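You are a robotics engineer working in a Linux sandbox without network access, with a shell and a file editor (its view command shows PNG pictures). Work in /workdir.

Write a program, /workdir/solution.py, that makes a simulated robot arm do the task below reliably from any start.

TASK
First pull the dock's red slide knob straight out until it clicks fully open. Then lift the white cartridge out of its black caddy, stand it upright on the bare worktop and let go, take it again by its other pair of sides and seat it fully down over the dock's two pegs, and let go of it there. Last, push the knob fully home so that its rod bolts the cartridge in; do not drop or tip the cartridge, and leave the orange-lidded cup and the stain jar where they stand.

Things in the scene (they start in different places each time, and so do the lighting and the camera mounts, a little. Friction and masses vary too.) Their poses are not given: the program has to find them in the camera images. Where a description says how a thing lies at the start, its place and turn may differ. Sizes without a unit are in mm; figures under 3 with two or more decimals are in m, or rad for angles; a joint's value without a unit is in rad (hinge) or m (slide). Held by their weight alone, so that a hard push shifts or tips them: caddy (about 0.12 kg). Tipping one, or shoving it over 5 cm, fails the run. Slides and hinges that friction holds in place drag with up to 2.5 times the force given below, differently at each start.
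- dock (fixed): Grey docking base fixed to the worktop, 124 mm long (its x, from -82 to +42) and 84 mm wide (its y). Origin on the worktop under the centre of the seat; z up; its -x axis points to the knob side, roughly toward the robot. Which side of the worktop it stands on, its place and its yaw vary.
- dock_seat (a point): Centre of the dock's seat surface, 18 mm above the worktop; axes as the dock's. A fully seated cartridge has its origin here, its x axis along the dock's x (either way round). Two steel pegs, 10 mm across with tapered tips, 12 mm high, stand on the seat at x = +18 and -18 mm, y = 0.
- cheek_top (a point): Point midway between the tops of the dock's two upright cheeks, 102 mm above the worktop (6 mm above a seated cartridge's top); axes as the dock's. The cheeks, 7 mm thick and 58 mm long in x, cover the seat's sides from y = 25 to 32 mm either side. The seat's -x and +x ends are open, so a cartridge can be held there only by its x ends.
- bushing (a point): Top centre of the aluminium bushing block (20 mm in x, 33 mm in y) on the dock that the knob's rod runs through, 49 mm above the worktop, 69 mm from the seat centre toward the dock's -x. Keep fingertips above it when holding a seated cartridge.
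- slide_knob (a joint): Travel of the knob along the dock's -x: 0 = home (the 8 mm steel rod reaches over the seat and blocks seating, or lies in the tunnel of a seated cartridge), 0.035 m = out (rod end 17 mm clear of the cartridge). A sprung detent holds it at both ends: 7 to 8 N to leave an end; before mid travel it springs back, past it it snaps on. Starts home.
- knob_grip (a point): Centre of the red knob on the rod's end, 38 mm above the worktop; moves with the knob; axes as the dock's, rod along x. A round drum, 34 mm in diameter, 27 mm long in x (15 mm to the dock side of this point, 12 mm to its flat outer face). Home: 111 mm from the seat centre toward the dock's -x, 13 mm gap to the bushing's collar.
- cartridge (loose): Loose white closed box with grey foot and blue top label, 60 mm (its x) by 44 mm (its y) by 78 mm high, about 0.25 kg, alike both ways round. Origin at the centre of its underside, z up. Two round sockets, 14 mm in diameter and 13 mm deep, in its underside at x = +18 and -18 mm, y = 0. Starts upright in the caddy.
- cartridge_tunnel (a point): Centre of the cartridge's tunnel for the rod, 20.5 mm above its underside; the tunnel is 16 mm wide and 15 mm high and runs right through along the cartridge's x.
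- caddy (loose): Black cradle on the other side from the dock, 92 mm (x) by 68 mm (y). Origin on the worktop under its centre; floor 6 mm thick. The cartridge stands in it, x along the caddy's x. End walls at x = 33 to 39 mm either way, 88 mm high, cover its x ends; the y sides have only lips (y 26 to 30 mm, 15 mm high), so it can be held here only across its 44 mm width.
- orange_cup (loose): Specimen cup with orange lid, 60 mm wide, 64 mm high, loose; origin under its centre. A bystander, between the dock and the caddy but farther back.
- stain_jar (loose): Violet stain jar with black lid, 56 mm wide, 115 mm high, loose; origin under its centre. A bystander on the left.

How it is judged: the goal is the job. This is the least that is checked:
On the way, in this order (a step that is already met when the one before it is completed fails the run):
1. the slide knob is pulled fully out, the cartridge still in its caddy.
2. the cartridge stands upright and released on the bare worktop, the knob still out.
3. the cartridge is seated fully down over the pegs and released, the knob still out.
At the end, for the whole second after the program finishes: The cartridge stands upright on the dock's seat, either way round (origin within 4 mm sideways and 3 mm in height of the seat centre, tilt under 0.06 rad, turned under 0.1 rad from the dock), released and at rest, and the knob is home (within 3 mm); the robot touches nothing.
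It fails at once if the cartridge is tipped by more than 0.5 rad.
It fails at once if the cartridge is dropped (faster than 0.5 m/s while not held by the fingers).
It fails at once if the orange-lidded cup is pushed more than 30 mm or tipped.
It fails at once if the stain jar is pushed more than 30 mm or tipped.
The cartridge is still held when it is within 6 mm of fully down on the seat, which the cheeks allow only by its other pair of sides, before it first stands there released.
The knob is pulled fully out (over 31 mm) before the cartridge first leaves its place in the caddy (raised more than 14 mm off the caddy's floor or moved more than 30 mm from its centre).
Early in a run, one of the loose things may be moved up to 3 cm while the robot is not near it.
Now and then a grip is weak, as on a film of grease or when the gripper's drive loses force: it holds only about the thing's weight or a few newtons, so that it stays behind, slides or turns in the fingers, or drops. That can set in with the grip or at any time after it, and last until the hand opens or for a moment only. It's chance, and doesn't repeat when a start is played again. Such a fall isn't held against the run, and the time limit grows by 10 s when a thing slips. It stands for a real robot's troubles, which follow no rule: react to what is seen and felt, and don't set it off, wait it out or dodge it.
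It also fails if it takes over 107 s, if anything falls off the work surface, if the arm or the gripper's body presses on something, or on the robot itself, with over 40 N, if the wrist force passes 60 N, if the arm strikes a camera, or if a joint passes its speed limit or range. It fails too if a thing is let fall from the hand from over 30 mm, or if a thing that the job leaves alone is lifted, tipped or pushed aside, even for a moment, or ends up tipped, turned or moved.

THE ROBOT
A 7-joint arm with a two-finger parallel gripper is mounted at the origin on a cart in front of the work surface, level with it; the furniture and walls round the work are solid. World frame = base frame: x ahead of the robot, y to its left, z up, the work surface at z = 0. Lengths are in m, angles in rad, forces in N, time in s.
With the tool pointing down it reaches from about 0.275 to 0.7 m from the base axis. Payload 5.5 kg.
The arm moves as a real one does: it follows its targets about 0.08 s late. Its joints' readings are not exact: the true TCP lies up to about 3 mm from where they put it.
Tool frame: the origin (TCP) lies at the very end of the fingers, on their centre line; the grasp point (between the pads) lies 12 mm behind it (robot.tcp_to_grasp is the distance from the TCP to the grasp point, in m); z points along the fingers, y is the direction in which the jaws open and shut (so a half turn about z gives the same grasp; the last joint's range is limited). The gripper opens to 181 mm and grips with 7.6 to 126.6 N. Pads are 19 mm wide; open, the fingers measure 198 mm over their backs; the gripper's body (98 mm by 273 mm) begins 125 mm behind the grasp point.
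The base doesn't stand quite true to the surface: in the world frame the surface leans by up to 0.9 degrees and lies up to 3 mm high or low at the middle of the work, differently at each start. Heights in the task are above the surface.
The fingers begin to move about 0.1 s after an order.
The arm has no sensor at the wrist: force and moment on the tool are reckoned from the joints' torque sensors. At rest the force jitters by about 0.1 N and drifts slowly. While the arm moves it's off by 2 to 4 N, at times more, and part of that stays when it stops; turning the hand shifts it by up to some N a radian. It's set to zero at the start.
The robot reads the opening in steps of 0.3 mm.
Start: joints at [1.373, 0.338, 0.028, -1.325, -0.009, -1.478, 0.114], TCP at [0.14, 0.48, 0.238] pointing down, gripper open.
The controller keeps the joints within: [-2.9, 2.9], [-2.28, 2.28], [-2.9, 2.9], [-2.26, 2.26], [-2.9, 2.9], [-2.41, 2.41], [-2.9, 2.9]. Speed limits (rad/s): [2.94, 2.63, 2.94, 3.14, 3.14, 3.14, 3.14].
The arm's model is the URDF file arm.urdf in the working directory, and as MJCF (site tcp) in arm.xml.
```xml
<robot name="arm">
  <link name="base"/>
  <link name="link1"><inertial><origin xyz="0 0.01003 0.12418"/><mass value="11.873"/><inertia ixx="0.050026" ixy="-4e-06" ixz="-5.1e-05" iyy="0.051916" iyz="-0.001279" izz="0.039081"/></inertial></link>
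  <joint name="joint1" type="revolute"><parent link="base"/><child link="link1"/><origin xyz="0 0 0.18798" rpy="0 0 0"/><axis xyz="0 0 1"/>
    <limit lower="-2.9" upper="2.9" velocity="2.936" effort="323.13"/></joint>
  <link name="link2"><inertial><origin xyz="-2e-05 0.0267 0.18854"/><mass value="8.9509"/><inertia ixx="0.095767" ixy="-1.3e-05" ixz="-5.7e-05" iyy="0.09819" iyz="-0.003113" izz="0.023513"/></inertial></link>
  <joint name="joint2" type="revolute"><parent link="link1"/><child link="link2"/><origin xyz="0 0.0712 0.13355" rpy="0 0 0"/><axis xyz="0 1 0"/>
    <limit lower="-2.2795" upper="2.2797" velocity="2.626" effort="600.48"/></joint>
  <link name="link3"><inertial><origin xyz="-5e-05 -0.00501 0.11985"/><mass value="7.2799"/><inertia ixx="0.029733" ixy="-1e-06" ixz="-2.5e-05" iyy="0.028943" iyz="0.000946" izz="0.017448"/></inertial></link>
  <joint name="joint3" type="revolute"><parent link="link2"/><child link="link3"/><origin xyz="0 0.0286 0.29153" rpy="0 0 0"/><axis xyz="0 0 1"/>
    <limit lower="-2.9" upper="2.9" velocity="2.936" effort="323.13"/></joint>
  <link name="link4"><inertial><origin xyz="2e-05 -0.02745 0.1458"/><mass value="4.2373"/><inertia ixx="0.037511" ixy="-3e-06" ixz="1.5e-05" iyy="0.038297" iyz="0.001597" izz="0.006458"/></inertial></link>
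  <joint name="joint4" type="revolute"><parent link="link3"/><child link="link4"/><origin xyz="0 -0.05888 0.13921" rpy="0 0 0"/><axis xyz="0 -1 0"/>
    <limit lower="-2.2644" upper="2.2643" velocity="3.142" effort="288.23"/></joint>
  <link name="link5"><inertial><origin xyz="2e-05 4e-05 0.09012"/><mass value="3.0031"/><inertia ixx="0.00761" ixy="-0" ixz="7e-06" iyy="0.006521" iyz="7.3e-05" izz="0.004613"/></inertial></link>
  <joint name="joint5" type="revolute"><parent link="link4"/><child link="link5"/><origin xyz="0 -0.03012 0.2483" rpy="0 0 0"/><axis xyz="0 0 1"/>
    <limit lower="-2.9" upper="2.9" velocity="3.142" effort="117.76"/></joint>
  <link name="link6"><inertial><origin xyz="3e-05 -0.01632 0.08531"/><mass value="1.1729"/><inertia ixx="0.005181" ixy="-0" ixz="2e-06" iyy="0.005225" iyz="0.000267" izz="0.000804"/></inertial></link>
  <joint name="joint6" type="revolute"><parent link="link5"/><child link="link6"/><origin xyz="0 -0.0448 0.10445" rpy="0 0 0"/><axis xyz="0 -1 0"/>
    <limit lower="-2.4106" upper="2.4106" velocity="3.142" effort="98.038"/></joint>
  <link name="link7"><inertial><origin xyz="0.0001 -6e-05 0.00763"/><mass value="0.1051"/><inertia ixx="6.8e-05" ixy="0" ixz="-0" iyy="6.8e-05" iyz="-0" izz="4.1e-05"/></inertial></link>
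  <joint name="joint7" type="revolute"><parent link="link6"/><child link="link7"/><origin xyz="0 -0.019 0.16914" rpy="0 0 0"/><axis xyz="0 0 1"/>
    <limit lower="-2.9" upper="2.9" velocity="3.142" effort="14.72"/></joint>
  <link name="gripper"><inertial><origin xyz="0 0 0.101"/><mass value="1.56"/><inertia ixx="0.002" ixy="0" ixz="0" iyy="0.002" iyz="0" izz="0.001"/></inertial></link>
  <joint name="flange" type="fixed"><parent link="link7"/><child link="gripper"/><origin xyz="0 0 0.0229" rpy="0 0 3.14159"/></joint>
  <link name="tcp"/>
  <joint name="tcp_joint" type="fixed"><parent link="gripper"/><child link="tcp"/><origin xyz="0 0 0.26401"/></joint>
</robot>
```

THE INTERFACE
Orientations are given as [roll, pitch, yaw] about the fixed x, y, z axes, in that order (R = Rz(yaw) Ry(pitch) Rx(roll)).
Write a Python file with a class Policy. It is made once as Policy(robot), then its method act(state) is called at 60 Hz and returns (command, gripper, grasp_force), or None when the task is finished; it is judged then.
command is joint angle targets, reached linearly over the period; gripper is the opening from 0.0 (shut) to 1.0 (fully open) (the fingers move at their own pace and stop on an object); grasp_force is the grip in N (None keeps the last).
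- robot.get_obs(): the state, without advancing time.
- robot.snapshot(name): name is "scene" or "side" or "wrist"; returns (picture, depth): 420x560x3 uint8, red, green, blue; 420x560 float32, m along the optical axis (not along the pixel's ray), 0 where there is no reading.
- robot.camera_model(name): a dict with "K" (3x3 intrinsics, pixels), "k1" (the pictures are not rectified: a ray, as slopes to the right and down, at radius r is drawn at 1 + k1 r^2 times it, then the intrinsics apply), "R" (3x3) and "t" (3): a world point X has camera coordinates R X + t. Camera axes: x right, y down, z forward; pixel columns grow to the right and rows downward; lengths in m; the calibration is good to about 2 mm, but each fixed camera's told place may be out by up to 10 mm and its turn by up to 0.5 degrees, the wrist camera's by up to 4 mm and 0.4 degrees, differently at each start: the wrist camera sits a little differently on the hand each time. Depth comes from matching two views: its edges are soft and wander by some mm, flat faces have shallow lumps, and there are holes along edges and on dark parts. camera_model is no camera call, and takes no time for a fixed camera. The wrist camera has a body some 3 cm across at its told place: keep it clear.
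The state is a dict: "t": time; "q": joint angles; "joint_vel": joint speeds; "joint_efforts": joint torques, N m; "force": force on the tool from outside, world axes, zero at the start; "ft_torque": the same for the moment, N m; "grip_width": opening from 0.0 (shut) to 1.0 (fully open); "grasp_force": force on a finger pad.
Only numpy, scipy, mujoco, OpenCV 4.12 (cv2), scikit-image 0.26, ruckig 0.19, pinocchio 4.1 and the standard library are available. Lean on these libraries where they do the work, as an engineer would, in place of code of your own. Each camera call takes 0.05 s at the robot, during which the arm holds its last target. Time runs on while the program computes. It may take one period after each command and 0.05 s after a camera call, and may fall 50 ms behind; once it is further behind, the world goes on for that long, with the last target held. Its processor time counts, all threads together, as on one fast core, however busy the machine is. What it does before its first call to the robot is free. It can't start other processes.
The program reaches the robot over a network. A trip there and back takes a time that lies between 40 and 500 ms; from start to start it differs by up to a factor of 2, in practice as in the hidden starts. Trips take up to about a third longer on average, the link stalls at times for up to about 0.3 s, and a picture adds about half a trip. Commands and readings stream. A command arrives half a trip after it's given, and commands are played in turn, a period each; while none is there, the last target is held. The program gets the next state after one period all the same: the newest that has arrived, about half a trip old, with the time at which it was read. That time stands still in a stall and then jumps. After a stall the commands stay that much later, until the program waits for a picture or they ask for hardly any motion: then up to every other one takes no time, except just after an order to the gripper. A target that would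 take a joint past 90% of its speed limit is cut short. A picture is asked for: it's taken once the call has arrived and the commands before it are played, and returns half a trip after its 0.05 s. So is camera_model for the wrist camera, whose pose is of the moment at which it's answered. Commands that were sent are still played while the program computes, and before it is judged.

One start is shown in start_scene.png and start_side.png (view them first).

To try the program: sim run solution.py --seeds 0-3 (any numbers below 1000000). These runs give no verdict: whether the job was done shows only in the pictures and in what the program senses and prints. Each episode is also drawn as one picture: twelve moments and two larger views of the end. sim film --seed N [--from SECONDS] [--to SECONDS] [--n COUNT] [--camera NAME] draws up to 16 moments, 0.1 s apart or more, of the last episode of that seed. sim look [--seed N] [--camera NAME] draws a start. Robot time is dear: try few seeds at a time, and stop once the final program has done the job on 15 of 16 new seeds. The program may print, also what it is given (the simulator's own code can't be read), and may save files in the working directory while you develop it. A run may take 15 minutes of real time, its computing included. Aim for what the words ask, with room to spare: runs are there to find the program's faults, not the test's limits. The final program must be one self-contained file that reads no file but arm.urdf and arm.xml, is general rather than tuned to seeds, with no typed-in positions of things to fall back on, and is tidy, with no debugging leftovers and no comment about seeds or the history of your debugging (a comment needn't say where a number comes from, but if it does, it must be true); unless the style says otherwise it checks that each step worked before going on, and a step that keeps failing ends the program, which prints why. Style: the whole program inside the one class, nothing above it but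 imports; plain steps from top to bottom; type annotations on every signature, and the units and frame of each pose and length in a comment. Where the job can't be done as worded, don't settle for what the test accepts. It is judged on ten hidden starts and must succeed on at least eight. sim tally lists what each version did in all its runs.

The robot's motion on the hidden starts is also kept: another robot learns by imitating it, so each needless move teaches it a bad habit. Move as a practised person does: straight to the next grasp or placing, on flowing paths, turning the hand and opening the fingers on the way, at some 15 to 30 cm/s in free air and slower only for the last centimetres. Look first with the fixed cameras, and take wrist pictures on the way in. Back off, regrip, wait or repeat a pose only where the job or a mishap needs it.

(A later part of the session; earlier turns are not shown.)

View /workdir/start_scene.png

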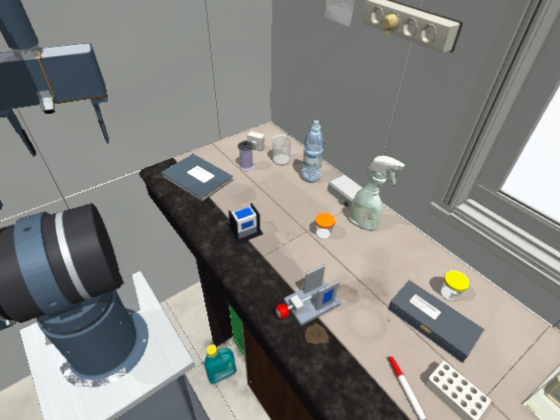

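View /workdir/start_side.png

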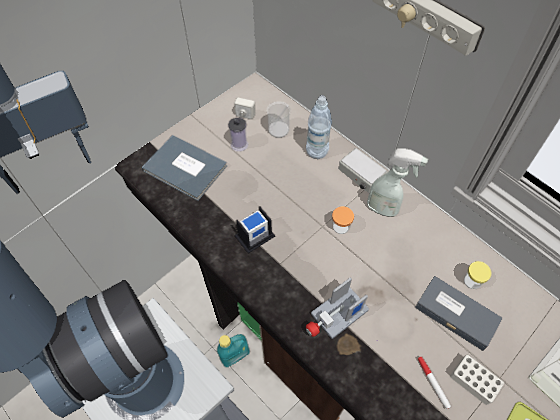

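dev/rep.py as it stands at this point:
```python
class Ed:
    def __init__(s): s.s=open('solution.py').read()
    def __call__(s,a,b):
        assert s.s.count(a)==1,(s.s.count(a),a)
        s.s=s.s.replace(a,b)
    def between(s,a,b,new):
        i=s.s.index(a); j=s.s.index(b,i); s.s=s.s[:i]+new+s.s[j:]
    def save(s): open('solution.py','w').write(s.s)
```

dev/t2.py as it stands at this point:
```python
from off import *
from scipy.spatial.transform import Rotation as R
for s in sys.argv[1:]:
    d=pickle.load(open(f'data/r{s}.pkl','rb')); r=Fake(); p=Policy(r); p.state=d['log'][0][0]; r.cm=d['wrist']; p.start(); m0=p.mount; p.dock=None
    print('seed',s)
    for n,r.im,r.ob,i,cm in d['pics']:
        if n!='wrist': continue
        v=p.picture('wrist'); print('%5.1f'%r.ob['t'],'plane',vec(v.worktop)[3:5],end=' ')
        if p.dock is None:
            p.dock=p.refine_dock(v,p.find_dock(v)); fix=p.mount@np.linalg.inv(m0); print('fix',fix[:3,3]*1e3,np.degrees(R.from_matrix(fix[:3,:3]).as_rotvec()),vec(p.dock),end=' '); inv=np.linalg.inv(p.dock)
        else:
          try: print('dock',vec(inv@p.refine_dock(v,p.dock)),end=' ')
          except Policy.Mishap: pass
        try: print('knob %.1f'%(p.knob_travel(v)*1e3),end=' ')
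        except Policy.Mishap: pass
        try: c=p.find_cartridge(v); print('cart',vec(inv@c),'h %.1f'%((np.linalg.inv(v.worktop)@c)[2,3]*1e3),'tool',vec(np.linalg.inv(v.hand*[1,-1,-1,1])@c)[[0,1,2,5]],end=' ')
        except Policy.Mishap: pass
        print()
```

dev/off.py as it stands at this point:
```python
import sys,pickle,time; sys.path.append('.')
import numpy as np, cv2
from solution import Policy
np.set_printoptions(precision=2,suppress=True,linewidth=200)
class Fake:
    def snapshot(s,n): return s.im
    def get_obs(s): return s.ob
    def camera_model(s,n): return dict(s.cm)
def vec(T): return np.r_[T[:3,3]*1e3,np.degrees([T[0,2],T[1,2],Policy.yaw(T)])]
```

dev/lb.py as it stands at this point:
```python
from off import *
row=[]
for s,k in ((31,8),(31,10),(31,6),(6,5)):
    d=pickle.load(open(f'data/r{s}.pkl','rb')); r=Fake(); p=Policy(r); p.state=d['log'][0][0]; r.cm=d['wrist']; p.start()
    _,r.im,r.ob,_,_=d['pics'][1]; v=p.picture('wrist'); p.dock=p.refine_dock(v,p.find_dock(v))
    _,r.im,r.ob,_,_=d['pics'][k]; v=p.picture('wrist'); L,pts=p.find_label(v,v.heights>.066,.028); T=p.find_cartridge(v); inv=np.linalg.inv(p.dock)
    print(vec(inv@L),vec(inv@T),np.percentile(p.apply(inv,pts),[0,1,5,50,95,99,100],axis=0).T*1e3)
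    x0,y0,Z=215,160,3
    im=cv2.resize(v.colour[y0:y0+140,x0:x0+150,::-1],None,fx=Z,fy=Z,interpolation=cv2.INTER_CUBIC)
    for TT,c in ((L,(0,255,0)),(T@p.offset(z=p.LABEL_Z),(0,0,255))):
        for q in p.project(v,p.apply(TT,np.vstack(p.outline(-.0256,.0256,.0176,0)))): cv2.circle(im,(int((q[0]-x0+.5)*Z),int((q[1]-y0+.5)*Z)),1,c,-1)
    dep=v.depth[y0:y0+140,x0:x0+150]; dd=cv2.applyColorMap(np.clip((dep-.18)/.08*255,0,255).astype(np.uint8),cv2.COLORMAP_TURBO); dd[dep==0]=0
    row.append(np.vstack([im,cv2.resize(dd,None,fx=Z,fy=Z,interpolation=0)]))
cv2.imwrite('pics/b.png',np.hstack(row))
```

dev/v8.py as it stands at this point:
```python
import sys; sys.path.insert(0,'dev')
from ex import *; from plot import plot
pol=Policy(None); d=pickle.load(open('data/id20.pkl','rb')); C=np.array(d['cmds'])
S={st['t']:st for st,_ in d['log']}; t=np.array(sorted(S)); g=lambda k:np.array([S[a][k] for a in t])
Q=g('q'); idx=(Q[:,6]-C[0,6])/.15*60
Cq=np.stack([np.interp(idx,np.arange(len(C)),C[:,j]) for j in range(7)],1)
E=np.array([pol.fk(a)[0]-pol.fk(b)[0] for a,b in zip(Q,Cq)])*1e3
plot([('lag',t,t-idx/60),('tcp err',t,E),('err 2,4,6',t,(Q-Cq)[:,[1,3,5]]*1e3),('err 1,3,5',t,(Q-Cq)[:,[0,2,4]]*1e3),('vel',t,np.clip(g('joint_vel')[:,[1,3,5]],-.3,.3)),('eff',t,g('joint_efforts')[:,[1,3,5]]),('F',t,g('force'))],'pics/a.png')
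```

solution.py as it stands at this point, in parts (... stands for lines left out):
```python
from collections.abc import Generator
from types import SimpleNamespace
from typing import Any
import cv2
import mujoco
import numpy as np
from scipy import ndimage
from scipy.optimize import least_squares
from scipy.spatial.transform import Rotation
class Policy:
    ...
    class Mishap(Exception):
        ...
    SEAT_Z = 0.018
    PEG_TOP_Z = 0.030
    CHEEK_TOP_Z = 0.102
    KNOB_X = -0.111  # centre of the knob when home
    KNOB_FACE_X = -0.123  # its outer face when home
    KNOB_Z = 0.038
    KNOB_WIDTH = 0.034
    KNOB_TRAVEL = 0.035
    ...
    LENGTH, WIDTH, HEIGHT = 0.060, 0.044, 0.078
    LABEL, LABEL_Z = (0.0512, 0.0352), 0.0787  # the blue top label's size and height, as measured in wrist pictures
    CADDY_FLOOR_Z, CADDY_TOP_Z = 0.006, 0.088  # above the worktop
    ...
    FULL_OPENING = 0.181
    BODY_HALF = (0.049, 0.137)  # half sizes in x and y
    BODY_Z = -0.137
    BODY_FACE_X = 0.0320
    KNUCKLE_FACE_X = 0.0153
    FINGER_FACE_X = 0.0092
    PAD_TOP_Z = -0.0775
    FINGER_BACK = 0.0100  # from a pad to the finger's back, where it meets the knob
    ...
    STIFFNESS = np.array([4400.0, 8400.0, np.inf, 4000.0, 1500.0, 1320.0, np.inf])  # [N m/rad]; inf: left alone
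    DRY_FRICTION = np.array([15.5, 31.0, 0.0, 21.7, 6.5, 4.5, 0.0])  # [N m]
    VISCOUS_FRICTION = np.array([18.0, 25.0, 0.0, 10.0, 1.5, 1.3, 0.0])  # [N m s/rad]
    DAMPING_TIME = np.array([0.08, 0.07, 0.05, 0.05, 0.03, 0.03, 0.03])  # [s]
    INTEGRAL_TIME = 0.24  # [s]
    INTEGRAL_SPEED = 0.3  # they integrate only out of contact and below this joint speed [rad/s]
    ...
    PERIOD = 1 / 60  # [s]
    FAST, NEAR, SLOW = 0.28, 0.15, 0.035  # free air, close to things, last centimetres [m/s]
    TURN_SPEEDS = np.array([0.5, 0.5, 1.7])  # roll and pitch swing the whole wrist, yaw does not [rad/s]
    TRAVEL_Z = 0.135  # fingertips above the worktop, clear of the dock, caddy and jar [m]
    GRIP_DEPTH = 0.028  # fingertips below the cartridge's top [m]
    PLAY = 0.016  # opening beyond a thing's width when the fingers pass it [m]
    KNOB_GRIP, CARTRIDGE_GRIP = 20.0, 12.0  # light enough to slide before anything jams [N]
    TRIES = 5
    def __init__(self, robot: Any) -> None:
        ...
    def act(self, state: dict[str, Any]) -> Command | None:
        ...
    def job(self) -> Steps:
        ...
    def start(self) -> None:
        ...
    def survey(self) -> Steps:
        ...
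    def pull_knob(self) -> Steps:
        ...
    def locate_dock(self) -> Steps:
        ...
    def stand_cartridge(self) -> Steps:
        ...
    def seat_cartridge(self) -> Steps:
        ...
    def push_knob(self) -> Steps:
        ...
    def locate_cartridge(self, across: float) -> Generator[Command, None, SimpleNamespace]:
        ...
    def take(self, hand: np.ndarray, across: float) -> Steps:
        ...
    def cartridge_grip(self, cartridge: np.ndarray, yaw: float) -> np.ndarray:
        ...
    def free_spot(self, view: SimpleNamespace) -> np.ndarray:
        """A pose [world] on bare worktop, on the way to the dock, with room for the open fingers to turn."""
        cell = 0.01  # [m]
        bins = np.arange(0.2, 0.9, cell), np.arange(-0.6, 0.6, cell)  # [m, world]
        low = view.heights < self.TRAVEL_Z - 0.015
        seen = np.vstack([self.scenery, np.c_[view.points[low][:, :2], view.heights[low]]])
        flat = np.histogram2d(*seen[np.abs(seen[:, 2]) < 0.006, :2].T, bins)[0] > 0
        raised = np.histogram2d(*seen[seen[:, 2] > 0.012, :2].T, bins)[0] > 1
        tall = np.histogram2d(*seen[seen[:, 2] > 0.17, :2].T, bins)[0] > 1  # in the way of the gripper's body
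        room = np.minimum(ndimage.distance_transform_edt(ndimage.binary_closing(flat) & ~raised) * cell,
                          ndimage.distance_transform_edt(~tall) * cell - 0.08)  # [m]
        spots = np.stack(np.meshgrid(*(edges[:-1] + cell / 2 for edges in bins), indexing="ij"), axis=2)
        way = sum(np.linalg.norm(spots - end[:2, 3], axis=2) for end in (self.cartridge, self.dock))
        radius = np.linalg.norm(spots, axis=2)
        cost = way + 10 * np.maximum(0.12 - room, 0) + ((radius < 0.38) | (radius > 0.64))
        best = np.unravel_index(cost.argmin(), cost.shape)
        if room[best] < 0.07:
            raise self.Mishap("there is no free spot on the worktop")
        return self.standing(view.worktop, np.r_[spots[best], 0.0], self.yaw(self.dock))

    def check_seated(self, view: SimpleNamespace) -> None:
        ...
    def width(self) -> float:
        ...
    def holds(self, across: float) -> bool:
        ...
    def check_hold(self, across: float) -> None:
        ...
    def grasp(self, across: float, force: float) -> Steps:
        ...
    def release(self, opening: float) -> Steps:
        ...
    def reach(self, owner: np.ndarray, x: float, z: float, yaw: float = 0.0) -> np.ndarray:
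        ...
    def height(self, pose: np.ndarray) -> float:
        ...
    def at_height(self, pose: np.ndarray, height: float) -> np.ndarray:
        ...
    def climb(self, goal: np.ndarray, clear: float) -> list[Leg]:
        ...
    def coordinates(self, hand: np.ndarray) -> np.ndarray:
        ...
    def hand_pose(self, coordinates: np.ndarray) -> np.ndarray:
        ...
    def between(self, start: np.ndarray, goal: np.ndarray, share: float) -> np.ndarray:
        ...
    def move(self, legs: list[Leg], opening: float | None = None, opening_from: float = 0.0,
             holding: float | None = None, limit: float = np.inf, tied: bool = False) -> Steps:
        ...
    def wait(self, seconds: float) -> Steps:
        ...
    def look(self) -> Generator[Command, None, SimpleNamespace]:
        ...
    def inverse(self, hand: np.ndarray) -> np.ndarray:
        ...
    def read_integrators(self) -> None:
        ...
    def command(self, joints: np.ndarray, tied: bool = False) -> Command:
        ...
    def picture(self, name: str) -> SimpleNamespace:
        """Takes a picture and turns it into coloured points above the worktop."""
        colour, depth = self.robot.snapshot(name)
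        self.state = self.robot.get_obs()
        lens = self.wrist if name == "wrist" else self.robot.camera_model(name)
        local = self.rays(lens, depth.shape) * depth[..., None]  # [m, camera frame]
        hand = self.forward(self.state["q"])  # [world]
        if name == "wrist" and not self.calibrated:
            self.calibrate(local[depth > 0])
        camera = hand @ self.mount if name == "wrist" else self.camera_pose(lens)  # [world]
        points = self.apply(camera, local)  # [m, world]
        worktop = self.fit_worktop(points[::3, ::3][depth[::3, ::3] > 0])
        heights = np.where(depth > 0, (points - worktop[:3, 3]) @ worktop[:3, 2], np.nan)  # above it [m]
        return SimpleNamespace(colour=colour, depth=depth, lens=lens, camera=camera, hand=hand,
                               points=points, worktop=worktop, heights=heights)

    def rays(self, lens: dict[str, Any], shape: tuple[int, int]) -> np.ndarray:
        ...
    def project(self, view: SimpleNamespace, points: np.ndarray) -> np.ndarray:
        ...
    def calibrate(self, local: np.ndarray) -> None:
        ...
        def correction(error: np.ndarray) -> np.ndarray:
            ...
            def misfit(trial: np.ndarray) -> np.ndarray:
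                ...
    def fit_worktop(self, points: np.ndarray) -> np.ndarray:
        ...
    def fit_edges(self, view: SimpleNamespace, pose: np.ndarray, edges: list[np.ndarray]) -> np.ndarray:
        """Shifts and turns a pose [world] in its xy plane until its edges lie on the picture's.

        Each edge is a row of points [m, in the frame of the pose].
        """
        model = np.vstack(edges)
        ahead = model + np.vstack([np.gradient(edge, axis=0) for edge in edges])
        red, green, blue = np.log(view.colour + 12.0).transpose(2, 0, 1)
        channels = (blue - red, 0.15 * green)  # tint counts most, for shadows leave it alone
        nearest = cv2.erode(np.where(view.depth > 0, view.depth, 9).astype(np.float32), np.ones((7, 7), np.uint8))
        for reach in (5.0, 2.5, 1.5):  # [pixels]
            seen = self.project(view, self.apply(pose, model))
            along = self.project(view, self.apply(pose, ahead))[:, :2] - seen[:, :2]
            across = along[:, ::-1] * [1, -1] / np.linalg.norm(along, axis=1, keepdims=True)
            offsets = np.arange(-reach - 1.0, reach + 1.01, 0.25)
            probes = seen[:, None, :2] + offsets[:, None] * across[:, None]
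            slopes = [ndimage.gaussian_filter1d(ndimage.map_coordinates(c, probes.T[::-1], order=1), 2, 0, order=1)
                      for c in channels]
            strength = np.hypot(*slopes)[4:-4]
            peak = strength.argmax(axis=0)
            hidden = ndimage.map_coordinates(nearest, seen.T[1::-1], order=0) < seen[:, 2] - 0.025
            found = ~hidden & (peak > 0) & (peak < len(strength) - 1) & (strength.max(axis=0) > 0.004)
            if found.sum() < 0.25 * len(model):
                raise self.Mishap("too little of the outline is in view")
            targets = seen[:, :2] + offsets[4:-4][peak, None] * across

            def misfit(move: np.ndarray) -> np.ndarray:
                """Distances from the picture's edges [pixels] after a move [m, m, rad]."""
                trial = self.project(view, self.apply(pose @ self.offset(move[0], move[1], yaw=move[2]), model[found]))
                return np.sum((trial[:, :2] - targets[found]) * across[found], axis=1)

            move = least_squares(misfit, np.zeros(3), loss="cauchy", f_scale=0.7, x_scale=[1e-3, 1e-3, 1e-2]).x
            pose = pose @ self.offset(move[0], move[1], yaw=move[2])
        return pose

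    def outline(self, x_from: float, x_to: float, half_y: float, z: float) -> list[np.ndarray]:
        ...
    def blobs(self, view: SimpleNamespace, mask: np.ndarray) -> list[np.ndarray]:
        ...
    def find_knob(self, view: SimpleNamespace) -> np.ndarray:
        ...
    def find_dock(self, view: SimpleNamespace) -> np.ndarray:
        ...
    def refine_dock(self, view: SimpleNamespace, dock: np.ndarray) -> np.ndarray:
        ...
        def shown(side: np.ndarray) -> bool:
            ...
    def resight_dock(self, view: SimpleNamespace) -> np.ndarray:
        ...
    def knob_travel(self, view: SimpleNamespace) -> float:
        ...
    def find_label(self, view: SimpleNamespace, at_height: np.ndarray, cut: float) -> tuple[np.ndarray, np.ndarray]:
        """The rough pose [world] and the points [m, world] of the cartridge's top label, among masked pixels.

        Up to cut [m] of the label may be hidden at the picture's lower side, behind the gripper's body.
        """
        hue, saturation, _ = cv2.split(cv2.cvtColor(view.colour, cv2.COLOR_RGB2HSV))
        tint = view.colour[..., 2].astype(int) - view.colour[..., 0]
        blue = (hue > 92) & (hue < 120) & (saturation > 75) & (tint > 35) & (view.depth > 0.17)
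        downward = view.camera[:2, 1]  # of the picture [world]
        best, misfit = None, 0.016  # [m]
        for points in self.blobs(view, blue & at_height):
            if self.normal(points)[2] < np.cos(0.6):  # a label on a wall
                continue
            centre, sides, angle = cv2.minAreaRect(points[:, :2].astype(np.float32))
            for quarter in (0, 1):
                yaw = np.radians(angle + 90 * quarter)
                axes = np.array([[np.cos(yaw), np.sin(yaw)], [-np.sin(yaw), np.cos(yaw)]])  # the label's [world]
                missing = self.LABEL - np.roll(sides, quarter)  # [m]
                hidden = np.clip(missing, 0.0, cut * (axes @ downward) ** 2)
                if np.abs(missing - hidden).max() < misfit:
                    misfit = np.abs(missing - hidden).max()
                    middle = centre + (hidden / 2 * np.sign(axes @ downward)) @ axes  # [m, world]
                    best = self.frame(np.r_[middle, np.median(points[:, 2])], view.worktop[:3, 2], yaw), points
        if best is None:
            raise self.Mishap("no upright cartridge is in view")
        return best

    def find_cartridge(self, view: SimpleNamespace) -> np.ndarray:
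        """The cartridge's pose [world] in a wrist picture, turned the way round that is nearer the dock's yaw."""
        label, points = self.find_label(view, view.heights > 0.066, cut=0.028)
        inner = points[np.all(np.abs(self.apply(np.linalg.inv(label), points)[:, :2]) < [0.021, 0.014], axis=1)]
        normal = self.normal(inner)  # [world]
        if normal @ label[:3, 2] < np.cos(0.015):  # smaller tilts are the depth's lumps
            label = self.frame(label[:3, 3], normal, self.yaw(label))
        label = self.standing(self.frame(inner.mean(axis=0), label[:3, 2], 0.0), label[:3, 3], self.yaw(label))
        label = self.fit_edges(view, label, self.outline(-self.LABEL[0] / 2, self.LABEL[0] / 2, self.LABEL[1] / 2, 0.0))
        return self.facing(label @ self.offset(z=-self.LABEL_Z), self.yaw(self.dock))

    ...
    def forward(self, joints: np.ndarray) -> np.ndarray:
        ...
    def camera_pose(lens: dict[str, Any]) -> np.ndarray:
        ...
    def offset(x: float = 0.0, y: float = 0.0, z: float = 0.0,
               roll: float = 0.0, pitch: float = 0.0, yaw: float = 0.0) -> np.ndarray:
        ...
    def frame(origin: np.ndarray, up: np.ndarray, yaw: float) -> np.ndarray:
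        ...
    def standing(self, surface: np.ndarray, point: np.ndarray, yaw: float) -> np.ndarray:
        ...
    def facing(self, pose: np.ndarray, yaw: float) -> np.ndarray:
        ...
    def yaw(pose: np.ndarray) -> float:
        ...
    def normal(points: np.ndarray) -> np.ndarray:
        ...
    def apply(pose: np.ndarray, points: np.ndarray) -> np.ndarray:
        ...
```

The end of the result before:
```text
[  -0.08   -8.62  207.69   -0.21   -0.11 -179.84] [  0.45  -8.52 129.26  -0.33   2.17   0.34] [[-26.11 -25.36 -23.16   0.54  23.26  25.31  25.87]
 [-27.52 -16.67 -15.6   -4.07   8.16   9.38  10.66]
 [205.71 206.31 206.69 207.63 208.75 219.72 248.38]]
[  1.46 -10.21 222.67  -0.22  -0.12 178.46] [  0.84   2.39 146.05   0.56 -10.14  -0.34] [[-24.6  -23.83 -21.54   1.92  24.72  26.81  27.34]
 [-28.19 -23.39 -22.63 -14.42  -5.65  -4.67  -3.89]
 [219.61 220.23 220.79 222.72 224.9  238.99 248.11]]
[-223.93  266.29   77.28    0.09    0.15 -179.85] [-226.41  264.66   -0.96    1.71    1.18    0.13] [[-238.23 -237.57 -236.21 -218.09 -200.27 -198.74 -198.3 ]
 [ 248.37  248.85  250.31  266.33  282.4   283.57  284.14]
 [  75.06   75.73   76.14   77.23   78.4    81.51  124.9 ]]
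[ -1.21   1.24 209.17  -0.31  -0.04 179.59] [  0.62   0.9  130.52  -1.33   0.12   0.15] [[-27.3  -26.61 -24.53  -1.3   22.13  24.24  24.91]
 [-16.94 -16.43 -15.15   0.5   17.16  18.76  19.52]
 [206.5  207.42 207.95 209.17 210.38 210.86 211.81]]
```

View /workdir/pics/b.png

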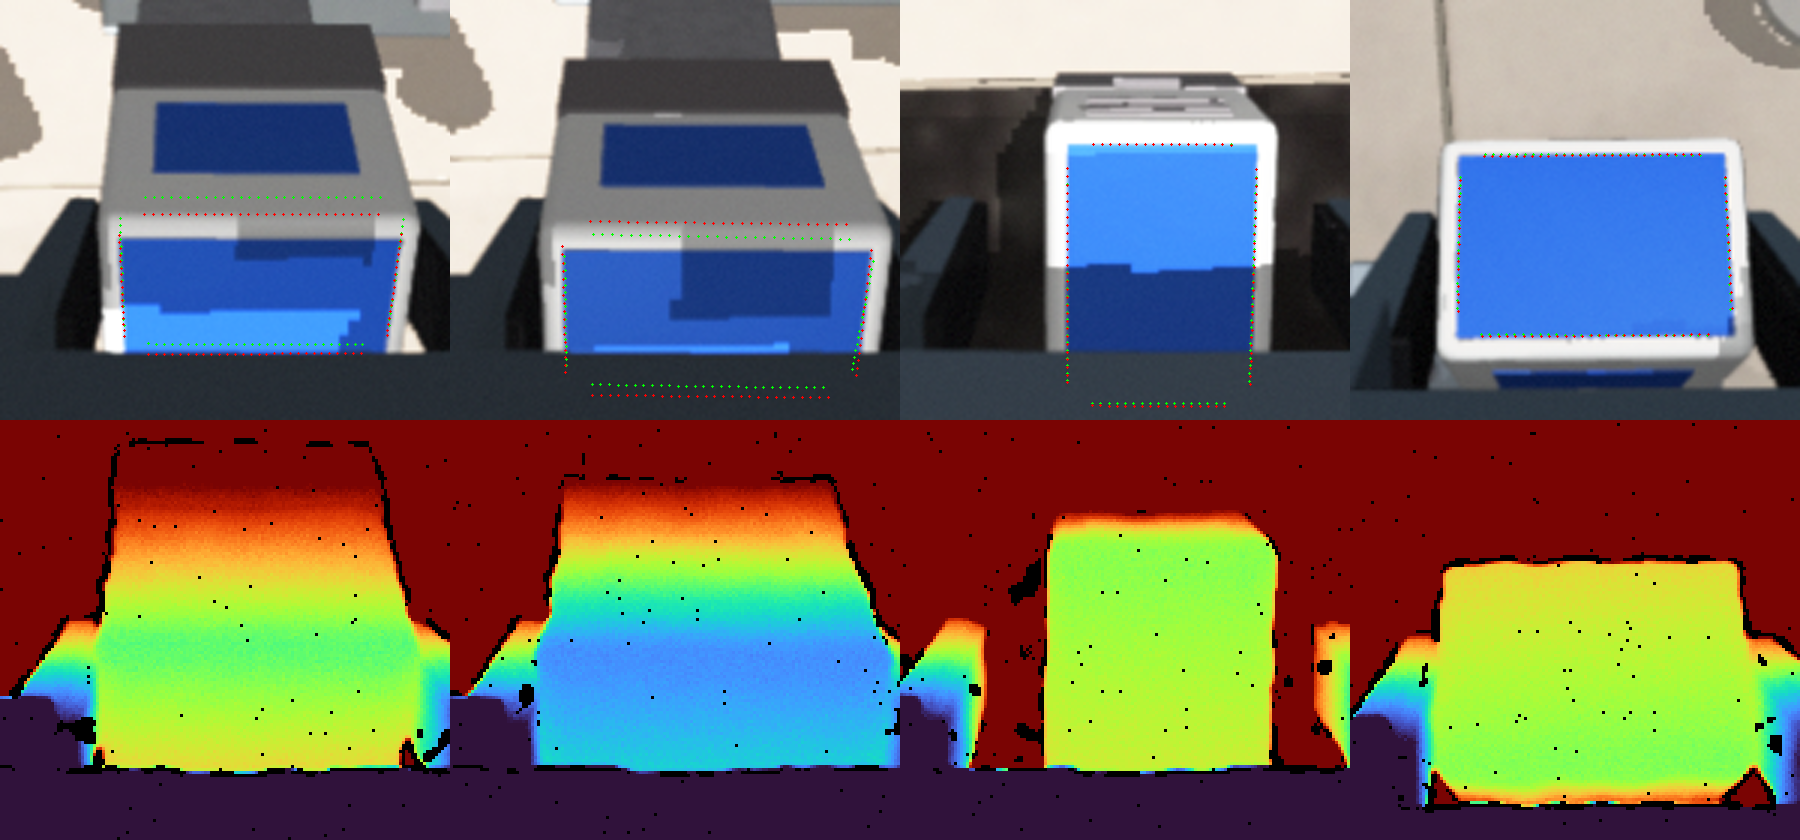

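```bash
cd /workdir; cat > dev/ed6.py <<'E'
from rep import Ed
r=Ed()
r('''        return SimpleNamespace(colour=colour, depth=depth, lens=lens, camera=camera, hand=hand,
                               points=points, worktop=worktop, heights=heights)''','''        around = np.ones((7, 7), np.uint8)
        nearest = cv2.erode(np.where(depth > 0, depth, np.float32(9)), around)  # least depth around each pixel [m]
        steady = cv2.dilate(depth, around) - nearest < 0.015  # away from the jumps, where depth is smeared
        return SimpleNamespace(colour=colour, nearest=nearest, steady=steady, lens=lens, camera=camera, hand=hand,
                               points=points, worktop=worktop, heights=heights)''')
r("        nearest = cv2.erode(np.where(view.depth > 0, view.depth, 9).astype(np.float32), np.ones((7, 7), np.uint8))\n","")
r("map_coordinates(nearest,","map_coordinates(view.nearest,")
r(" & (view.depth > 0.17)"," & (view.nearest > 0.13)")
r("self.find_label(view, view.heights > 0.066,","self.find_label(view, view.steady & (view.heights > 0.066),")
r("low = view.heights < self.TRAVEL_Z - 0.015","low = view.steady & (view.heights < self.TRAVEL_Z - 0.015)")
r.save()
E
python dev/ed6.py; sed -i 's/v.heights>.066/v.steady\&(v.heights>.066)/; s/dep=v.depth/dep=r.im[1]/' dev/lb.py; python dev/lb.py >/dev/null; OMP_NUM_THREADS=1 python dev/t2.py 6 30 31 2 5 | cut -c1-200 | grep -E 'seed|cart'
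cat > dev/sp.py <<'E'
from off import *
row=[]
for s in (0,1,2,3,4,5,6,7,9,10,30,31):
    d=pickle.load(open(f'data/r{s}.pkl','rb')); r=Fake(); p=Policy(r); p.state=d['log'][0][0]; r.cm=d['wrist']; p.start()
    _,r.im,r.ob,_,r.cm=d['pics'][0]; list(p.survey())
    _,r.im,r.ob,_,_=d['pics'][1]; v=p.picture('wrist'); p.dock=p.refine_dock(v,p.find_dock(v)); p.scenery[:,:2]+=p.dock[:2,3]-p.rough_dock[:2,3]
    _,r.im,r.ob,_,_=d['pics'][4 if s>=30 else 3]; v=p.picture('wrist'); p.cartridge=p.find_cartridge(v); t=time.process_time(); sp=p.free_spot(v); print(s,time.process_time()-t)
    im=np.zeros((300,440,3),np.uint8); px=lambda P:(((.5-P[...,1])*440).astype(int),((.9-P[...,0])*440).astype(int))
    S=p.scenery[np.argsort(p.scenery[:,2])]; S=S[S[:,2]>-.02]; u,w=px(S); k=(u>=0)&(u<440)&(w>=0)&(w<300)
    im[w[k],u[k]]=cv2.applyColorMap(np.clip(S[k,2]*1000+30,0,255).astype(np.uint8)[:,None],cv2.COLORMAP_TURBO)[:,0]
    cv2.circle(im,tuple(map(int,px(sp[:3,3]))),26,(255,255,255),2); row.append(im)
cv2.imwrite('pics/a.png',np.vstack([np.hstack(row[i:i+4]) for i in (0,4,8)]))
E
OMP_NUM_THREADS=1 python dev/sp.py | tail -1
```

View /workdir/pics/b.png

View /workdir/pics/a.png

```text
seed 6
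  9.4 plane [ 0.74 -0.46] cart [  61.99 -360.76    7.68   -0.16   -0.12   -3.86] h 6.2 tool [  12.4    -1.56 -128.53    0.14] 
 14.4 plane [ 0.89 -0.35] dock [-0.46 -1.44  0.79 -0.03 -0.   -0.1 ] knob 20.7 cart [-118.74 -177.54    0.76   -0.03   -0.     -0.07] h 0.0 tool [ -6.46  -0.74 -50.34  -0.1 ] 
 19.1 plane [ 0.61 -0.37] knob 31.4 cart [  0.63   0.91 130.52  -1.33   0.12   0.15] h 129.3 tool [-28.78  -1.39 -43.83 -89.26] 
 21.5 plane [ 0.61 -0.36] knob 34.2 cart [ 0.25  0.24 19.22 -0.31 -0.03 -0.07] h 18.1 tool [-28.54  -1.68 -43.32 -89.21] 
 26.3 plane [ 0.86 -0.27] dock [-0.07 -0.72  0.13 -0.06  0.07 -0.1 ] knob -0.8 cart [ -9.45  -7.69  18.08  -0.06   0.07 -89.89] h 18.0 tool [  -7.95 -148.31  -57.2  -179.9 ] 
seed 30
 11.9 plane [-0.48  0.15] cart [  15.08 -352.6     7.19   -0.16   -0.11  -20.6 ] h 6.3 tool [   8.45   -1.08 -128.12   -1.29] 
 15.5 plane [-0.58  0.17] cart [  15.16 -353.44    8.36   -0.26   -0.09  -21.09] h 6.3 tool [  35.34   -0.23 -127.44   -0.32] 
 20.5 plane [-0.44  0.25] dock [-0.13 -0.64  0.91 -0.11 -0.02 -0.1 ] knob 33.7 cart [-150.76 -144.14    0.65   -0.11   -0.02    0.4 ] h 0.1 tool [ -1.17  -0.28 -50.99   0.35] 
 24.7 plane [-0.46  0.16] dock [-0.39  0.16  1.12 -0.14 -0.11 -0.1 ] knob 34.4 cart [-149.14 -144.1     0.59   -0.14   -0.11    0.57] h 0.1 tool [  34.4    -2.31 -135.7   -89.64] 
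 28.5 plane [-0.38  0.2 ] dock [ 0.5   0.08  0.05 -0.06 -0.08  0.14] knob 35.5 cart [ -0.57  -0.98 131.37  -0.06  -0.08  -0.28] h 131.3 tool [ -0.69  -0.03 -50.04 -90.26] 
 30.8 plane [-0.4   0.23] dock [ 0.64 -0.65  0.22 -0.07 -0.05  0.05] knob 35.6 cart [ 0.38 -1.15 18.37 -0.07 -0.05  0.13] h 18.2 tool [ -2.28   0.02 -50.17 -90.36] 
 34.9 plane [-0.41  0.29] dock [-0.3  -0.39  0.23 -0.08  0.02  0.01] knob -1.1 cart [-32.72  -0.94  18.27  -0.08   0.02   0.25] h 18.1 tool [  -1.24 -124.22  -57.2   -89.91] 
seed 31
 13.1 plane [-0.55 -0.47] cart [  8.19 392.06   4.07   0.12   0.09 -13.09] h 5.8 tool [  11.27   -2.53 -131.3    -0.4 ] 
 17.0 plane [-0.54 -0.46] cart [  7.87 389.96   3.83   0.13   0.1  -13.68] h 5.9 tool [  34.4    -2.43 -129.47   -0.64] 
 21.9 plane [-0.57 -0.41] cart [-224.19  266.04   -1.49    0.09    0.15    0.17] h -0.2 tool [  0.35  -0.65 -50.18   0.2 ] 
 26.9 plane [-0.58 -0.48] cart [-226.29  266.46   -1.55    0.09    0.08   -0.94] h -0.2 tool [  34.56    0.29 -133.48   89.23] 
 31.7 plane [-0.88 -0.66] dock [ 2.07 -0.65  0.97 -0.21 -0.11  0.14] knob 34.8 cart [  0.26   1.16 128.92  -0.21  -0.11   0.19] h 128.0 tool [ 23.64   0.23 -44.45  90.15] 
 32.8 plane [-0.93 -0.65] dock [ 2.3  -1.01  0.53 -0.26 -0.11  0.06] knob 36.7 cart [ 1.31  7.96 99.1   0.09 -9.54  0.11] h 98.6 tool [ 16.7   -0.05 -26.45  90.23] 
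 33.8 plane [-0.89 -0.67] dock [ 2.06 -0.42  1.05 -0.22 -0.12  0.23] knob 36.0 cart [  1.55   7.62 146.6    0.03  -9.9   -0.15] h 145.5 tool [ 16.28   0.25 -26.29  90.07] 
seed 2
  9.3 plane [-0.01 -0.85] cart [ 122.49 -330.      7.46   -0.12   -0.14   -3.88] h 6.3 tool [  -1.05   -1.49 -128.59   -0.29] 
 14.1 plane [ 0.13 -0.79] dock [ 0.25 -1.63  0.78 -0.01 -0.03 -0.17] cart [ -60.84 -187.19    0.72   -0.01   -0.03   -0.18] h 0.1 tool [ -6.39  -1.02 -50.15  -0.19] 
 18.2 plane [-0.   -0.79] dock [ 1.1   0.23  0.57 -0.13 -0.08  0.1 ] knob 34.6 cart [ -1.1    0.64 131.23  -0.13  -0.08  -0.04] h 130.7 tool [-11.74  -0.19 -48.76 -90.09] 
 20.6 plane [-0.01 -0.78] dock [ 1.36 -0.46  0.64 -0.14 -0.07 -0.12] knob 35.7 cart [ 1.06  0.24 18.72 -0.14 -0.07  0.12] h 18.1 tool [-11.74  -0.17 -48.66 -90.09] 
 24.7 plane [ 0.08 -0.7 ] dock [ 0.07 -0.75  0.17 -0.08  0.03 -0.11] knob -0.9 cart [-7.59 -8.2  18.22 -0.08  0.03 89.93] h 18.1 tool [  -8.61 -149.26  -57.31   -0.18] 
 27.7 plane [ 0.07 -0.69] dock [ 0.05 -0.75  0.19 -0.08  0.04 -0.07] knob -1.0 cart [-7.5  -8.22 18.17 -0.08  0.04 89.81] h 18.0 tool [  -8.63 -149.23  -57.62   -0.31] 
 30.6 plane [ 0.08 -0.7 ] dock [ 0.07 -0.77  0.15 -0.08  0.04 -0.04] knob -1.0 cart [-7.57 -8.24 18.2  -0.08  0.04 89.67] h 18.0 tool [  -8.56 -149.04  -57.63   -0.46] 
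 33.6 plane [ 0.08 -0.71] dock [ 0.08 -0.77  0.14 -0.07  0.03 -0.08] knob -0.9 cart [-3.51 -8.12 18.14 -0.07  0.03 89.85] h 18.0 tool [  -7.91 -152.86  -57.8    -0.23] 
seed 5
 10.5 plane [ 0.23 -0.97] cart [-10.72 430.01   3.34   0.18   0.12 -12.34] h 6.1 tool [   1.71   -3.8  -131.72   -0.8 ] 
 15.4 plane [ 0.27 -1.05] dock [-0.78 -0.16 -1.53  0.23  0.05  0.01] cart [ 16.6  187.48  -1.63   0.23   0.05  -0.01] h 0.1 tool [ -1.34  -0.04 -49.51  -0.08] 
 19.5 plane [ 0.05 -0.98] dock [ 0.35 -0.3  -0.35  0.01  0.09  0.22] knob 36.2 cart [  0.32   0.55 129.13   0.01   0.09  -0.2 ] h 129.5 tool [ -0.48  -0.12 -49.52  89.84] 
 21.8 plane [ 0.07 -0.98] dock [-0.12 -0.92 -0.2   0.03  0.09  0.15] knob 32.8 cart [ 0.61 -0.02 17.93  0.03  0.09  0.43] h 18.1 tool [ -0.61  -0.15 -49.23  89.95] 
 25.9 plane [ 0.02 -0.98] dock [-0.61 -0.51  0.27 -0.02  0.08  0.29] knob -1.5 cart [ 0.61  0.52 18.37 -0.02  0.08  0.49] h 18.1 tool [ -1.31 156.52 -57.43  90.29] 
 28.9 plane [ 0.01 -0.98] dock [-0.58 -0.49  0.3  -0.03  0.07  0.25] knob -1.5 cart [ 0.59  0.6  18.38 -0.03  0.07  0.51] h 18.1 tool [ -1.3  156.46 -57.41  90.33] 
 31.9 plane [ 0.02 -1.01] dock [-0.62 -0.49  0.31 -0.02  0.05  0.29] knob -1.5 cart [ 0.57  0.6  18.38 -0.02  0.05  0.55] h 18.1 tool [ -1.34 156.45 -57.42  90.36] 
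 34.9 plane [ 0.02 -0.99] dock [-0.62 -0.46  0.3  -0.02  0.06  0.24] knob -1.5 cart [ 0.59  0.63 18.38 -0.02  0.06  0.42] h 18.1 tool [ -1.22 156.51 -57.46  90.25] 
31 0.019104017000000084
```

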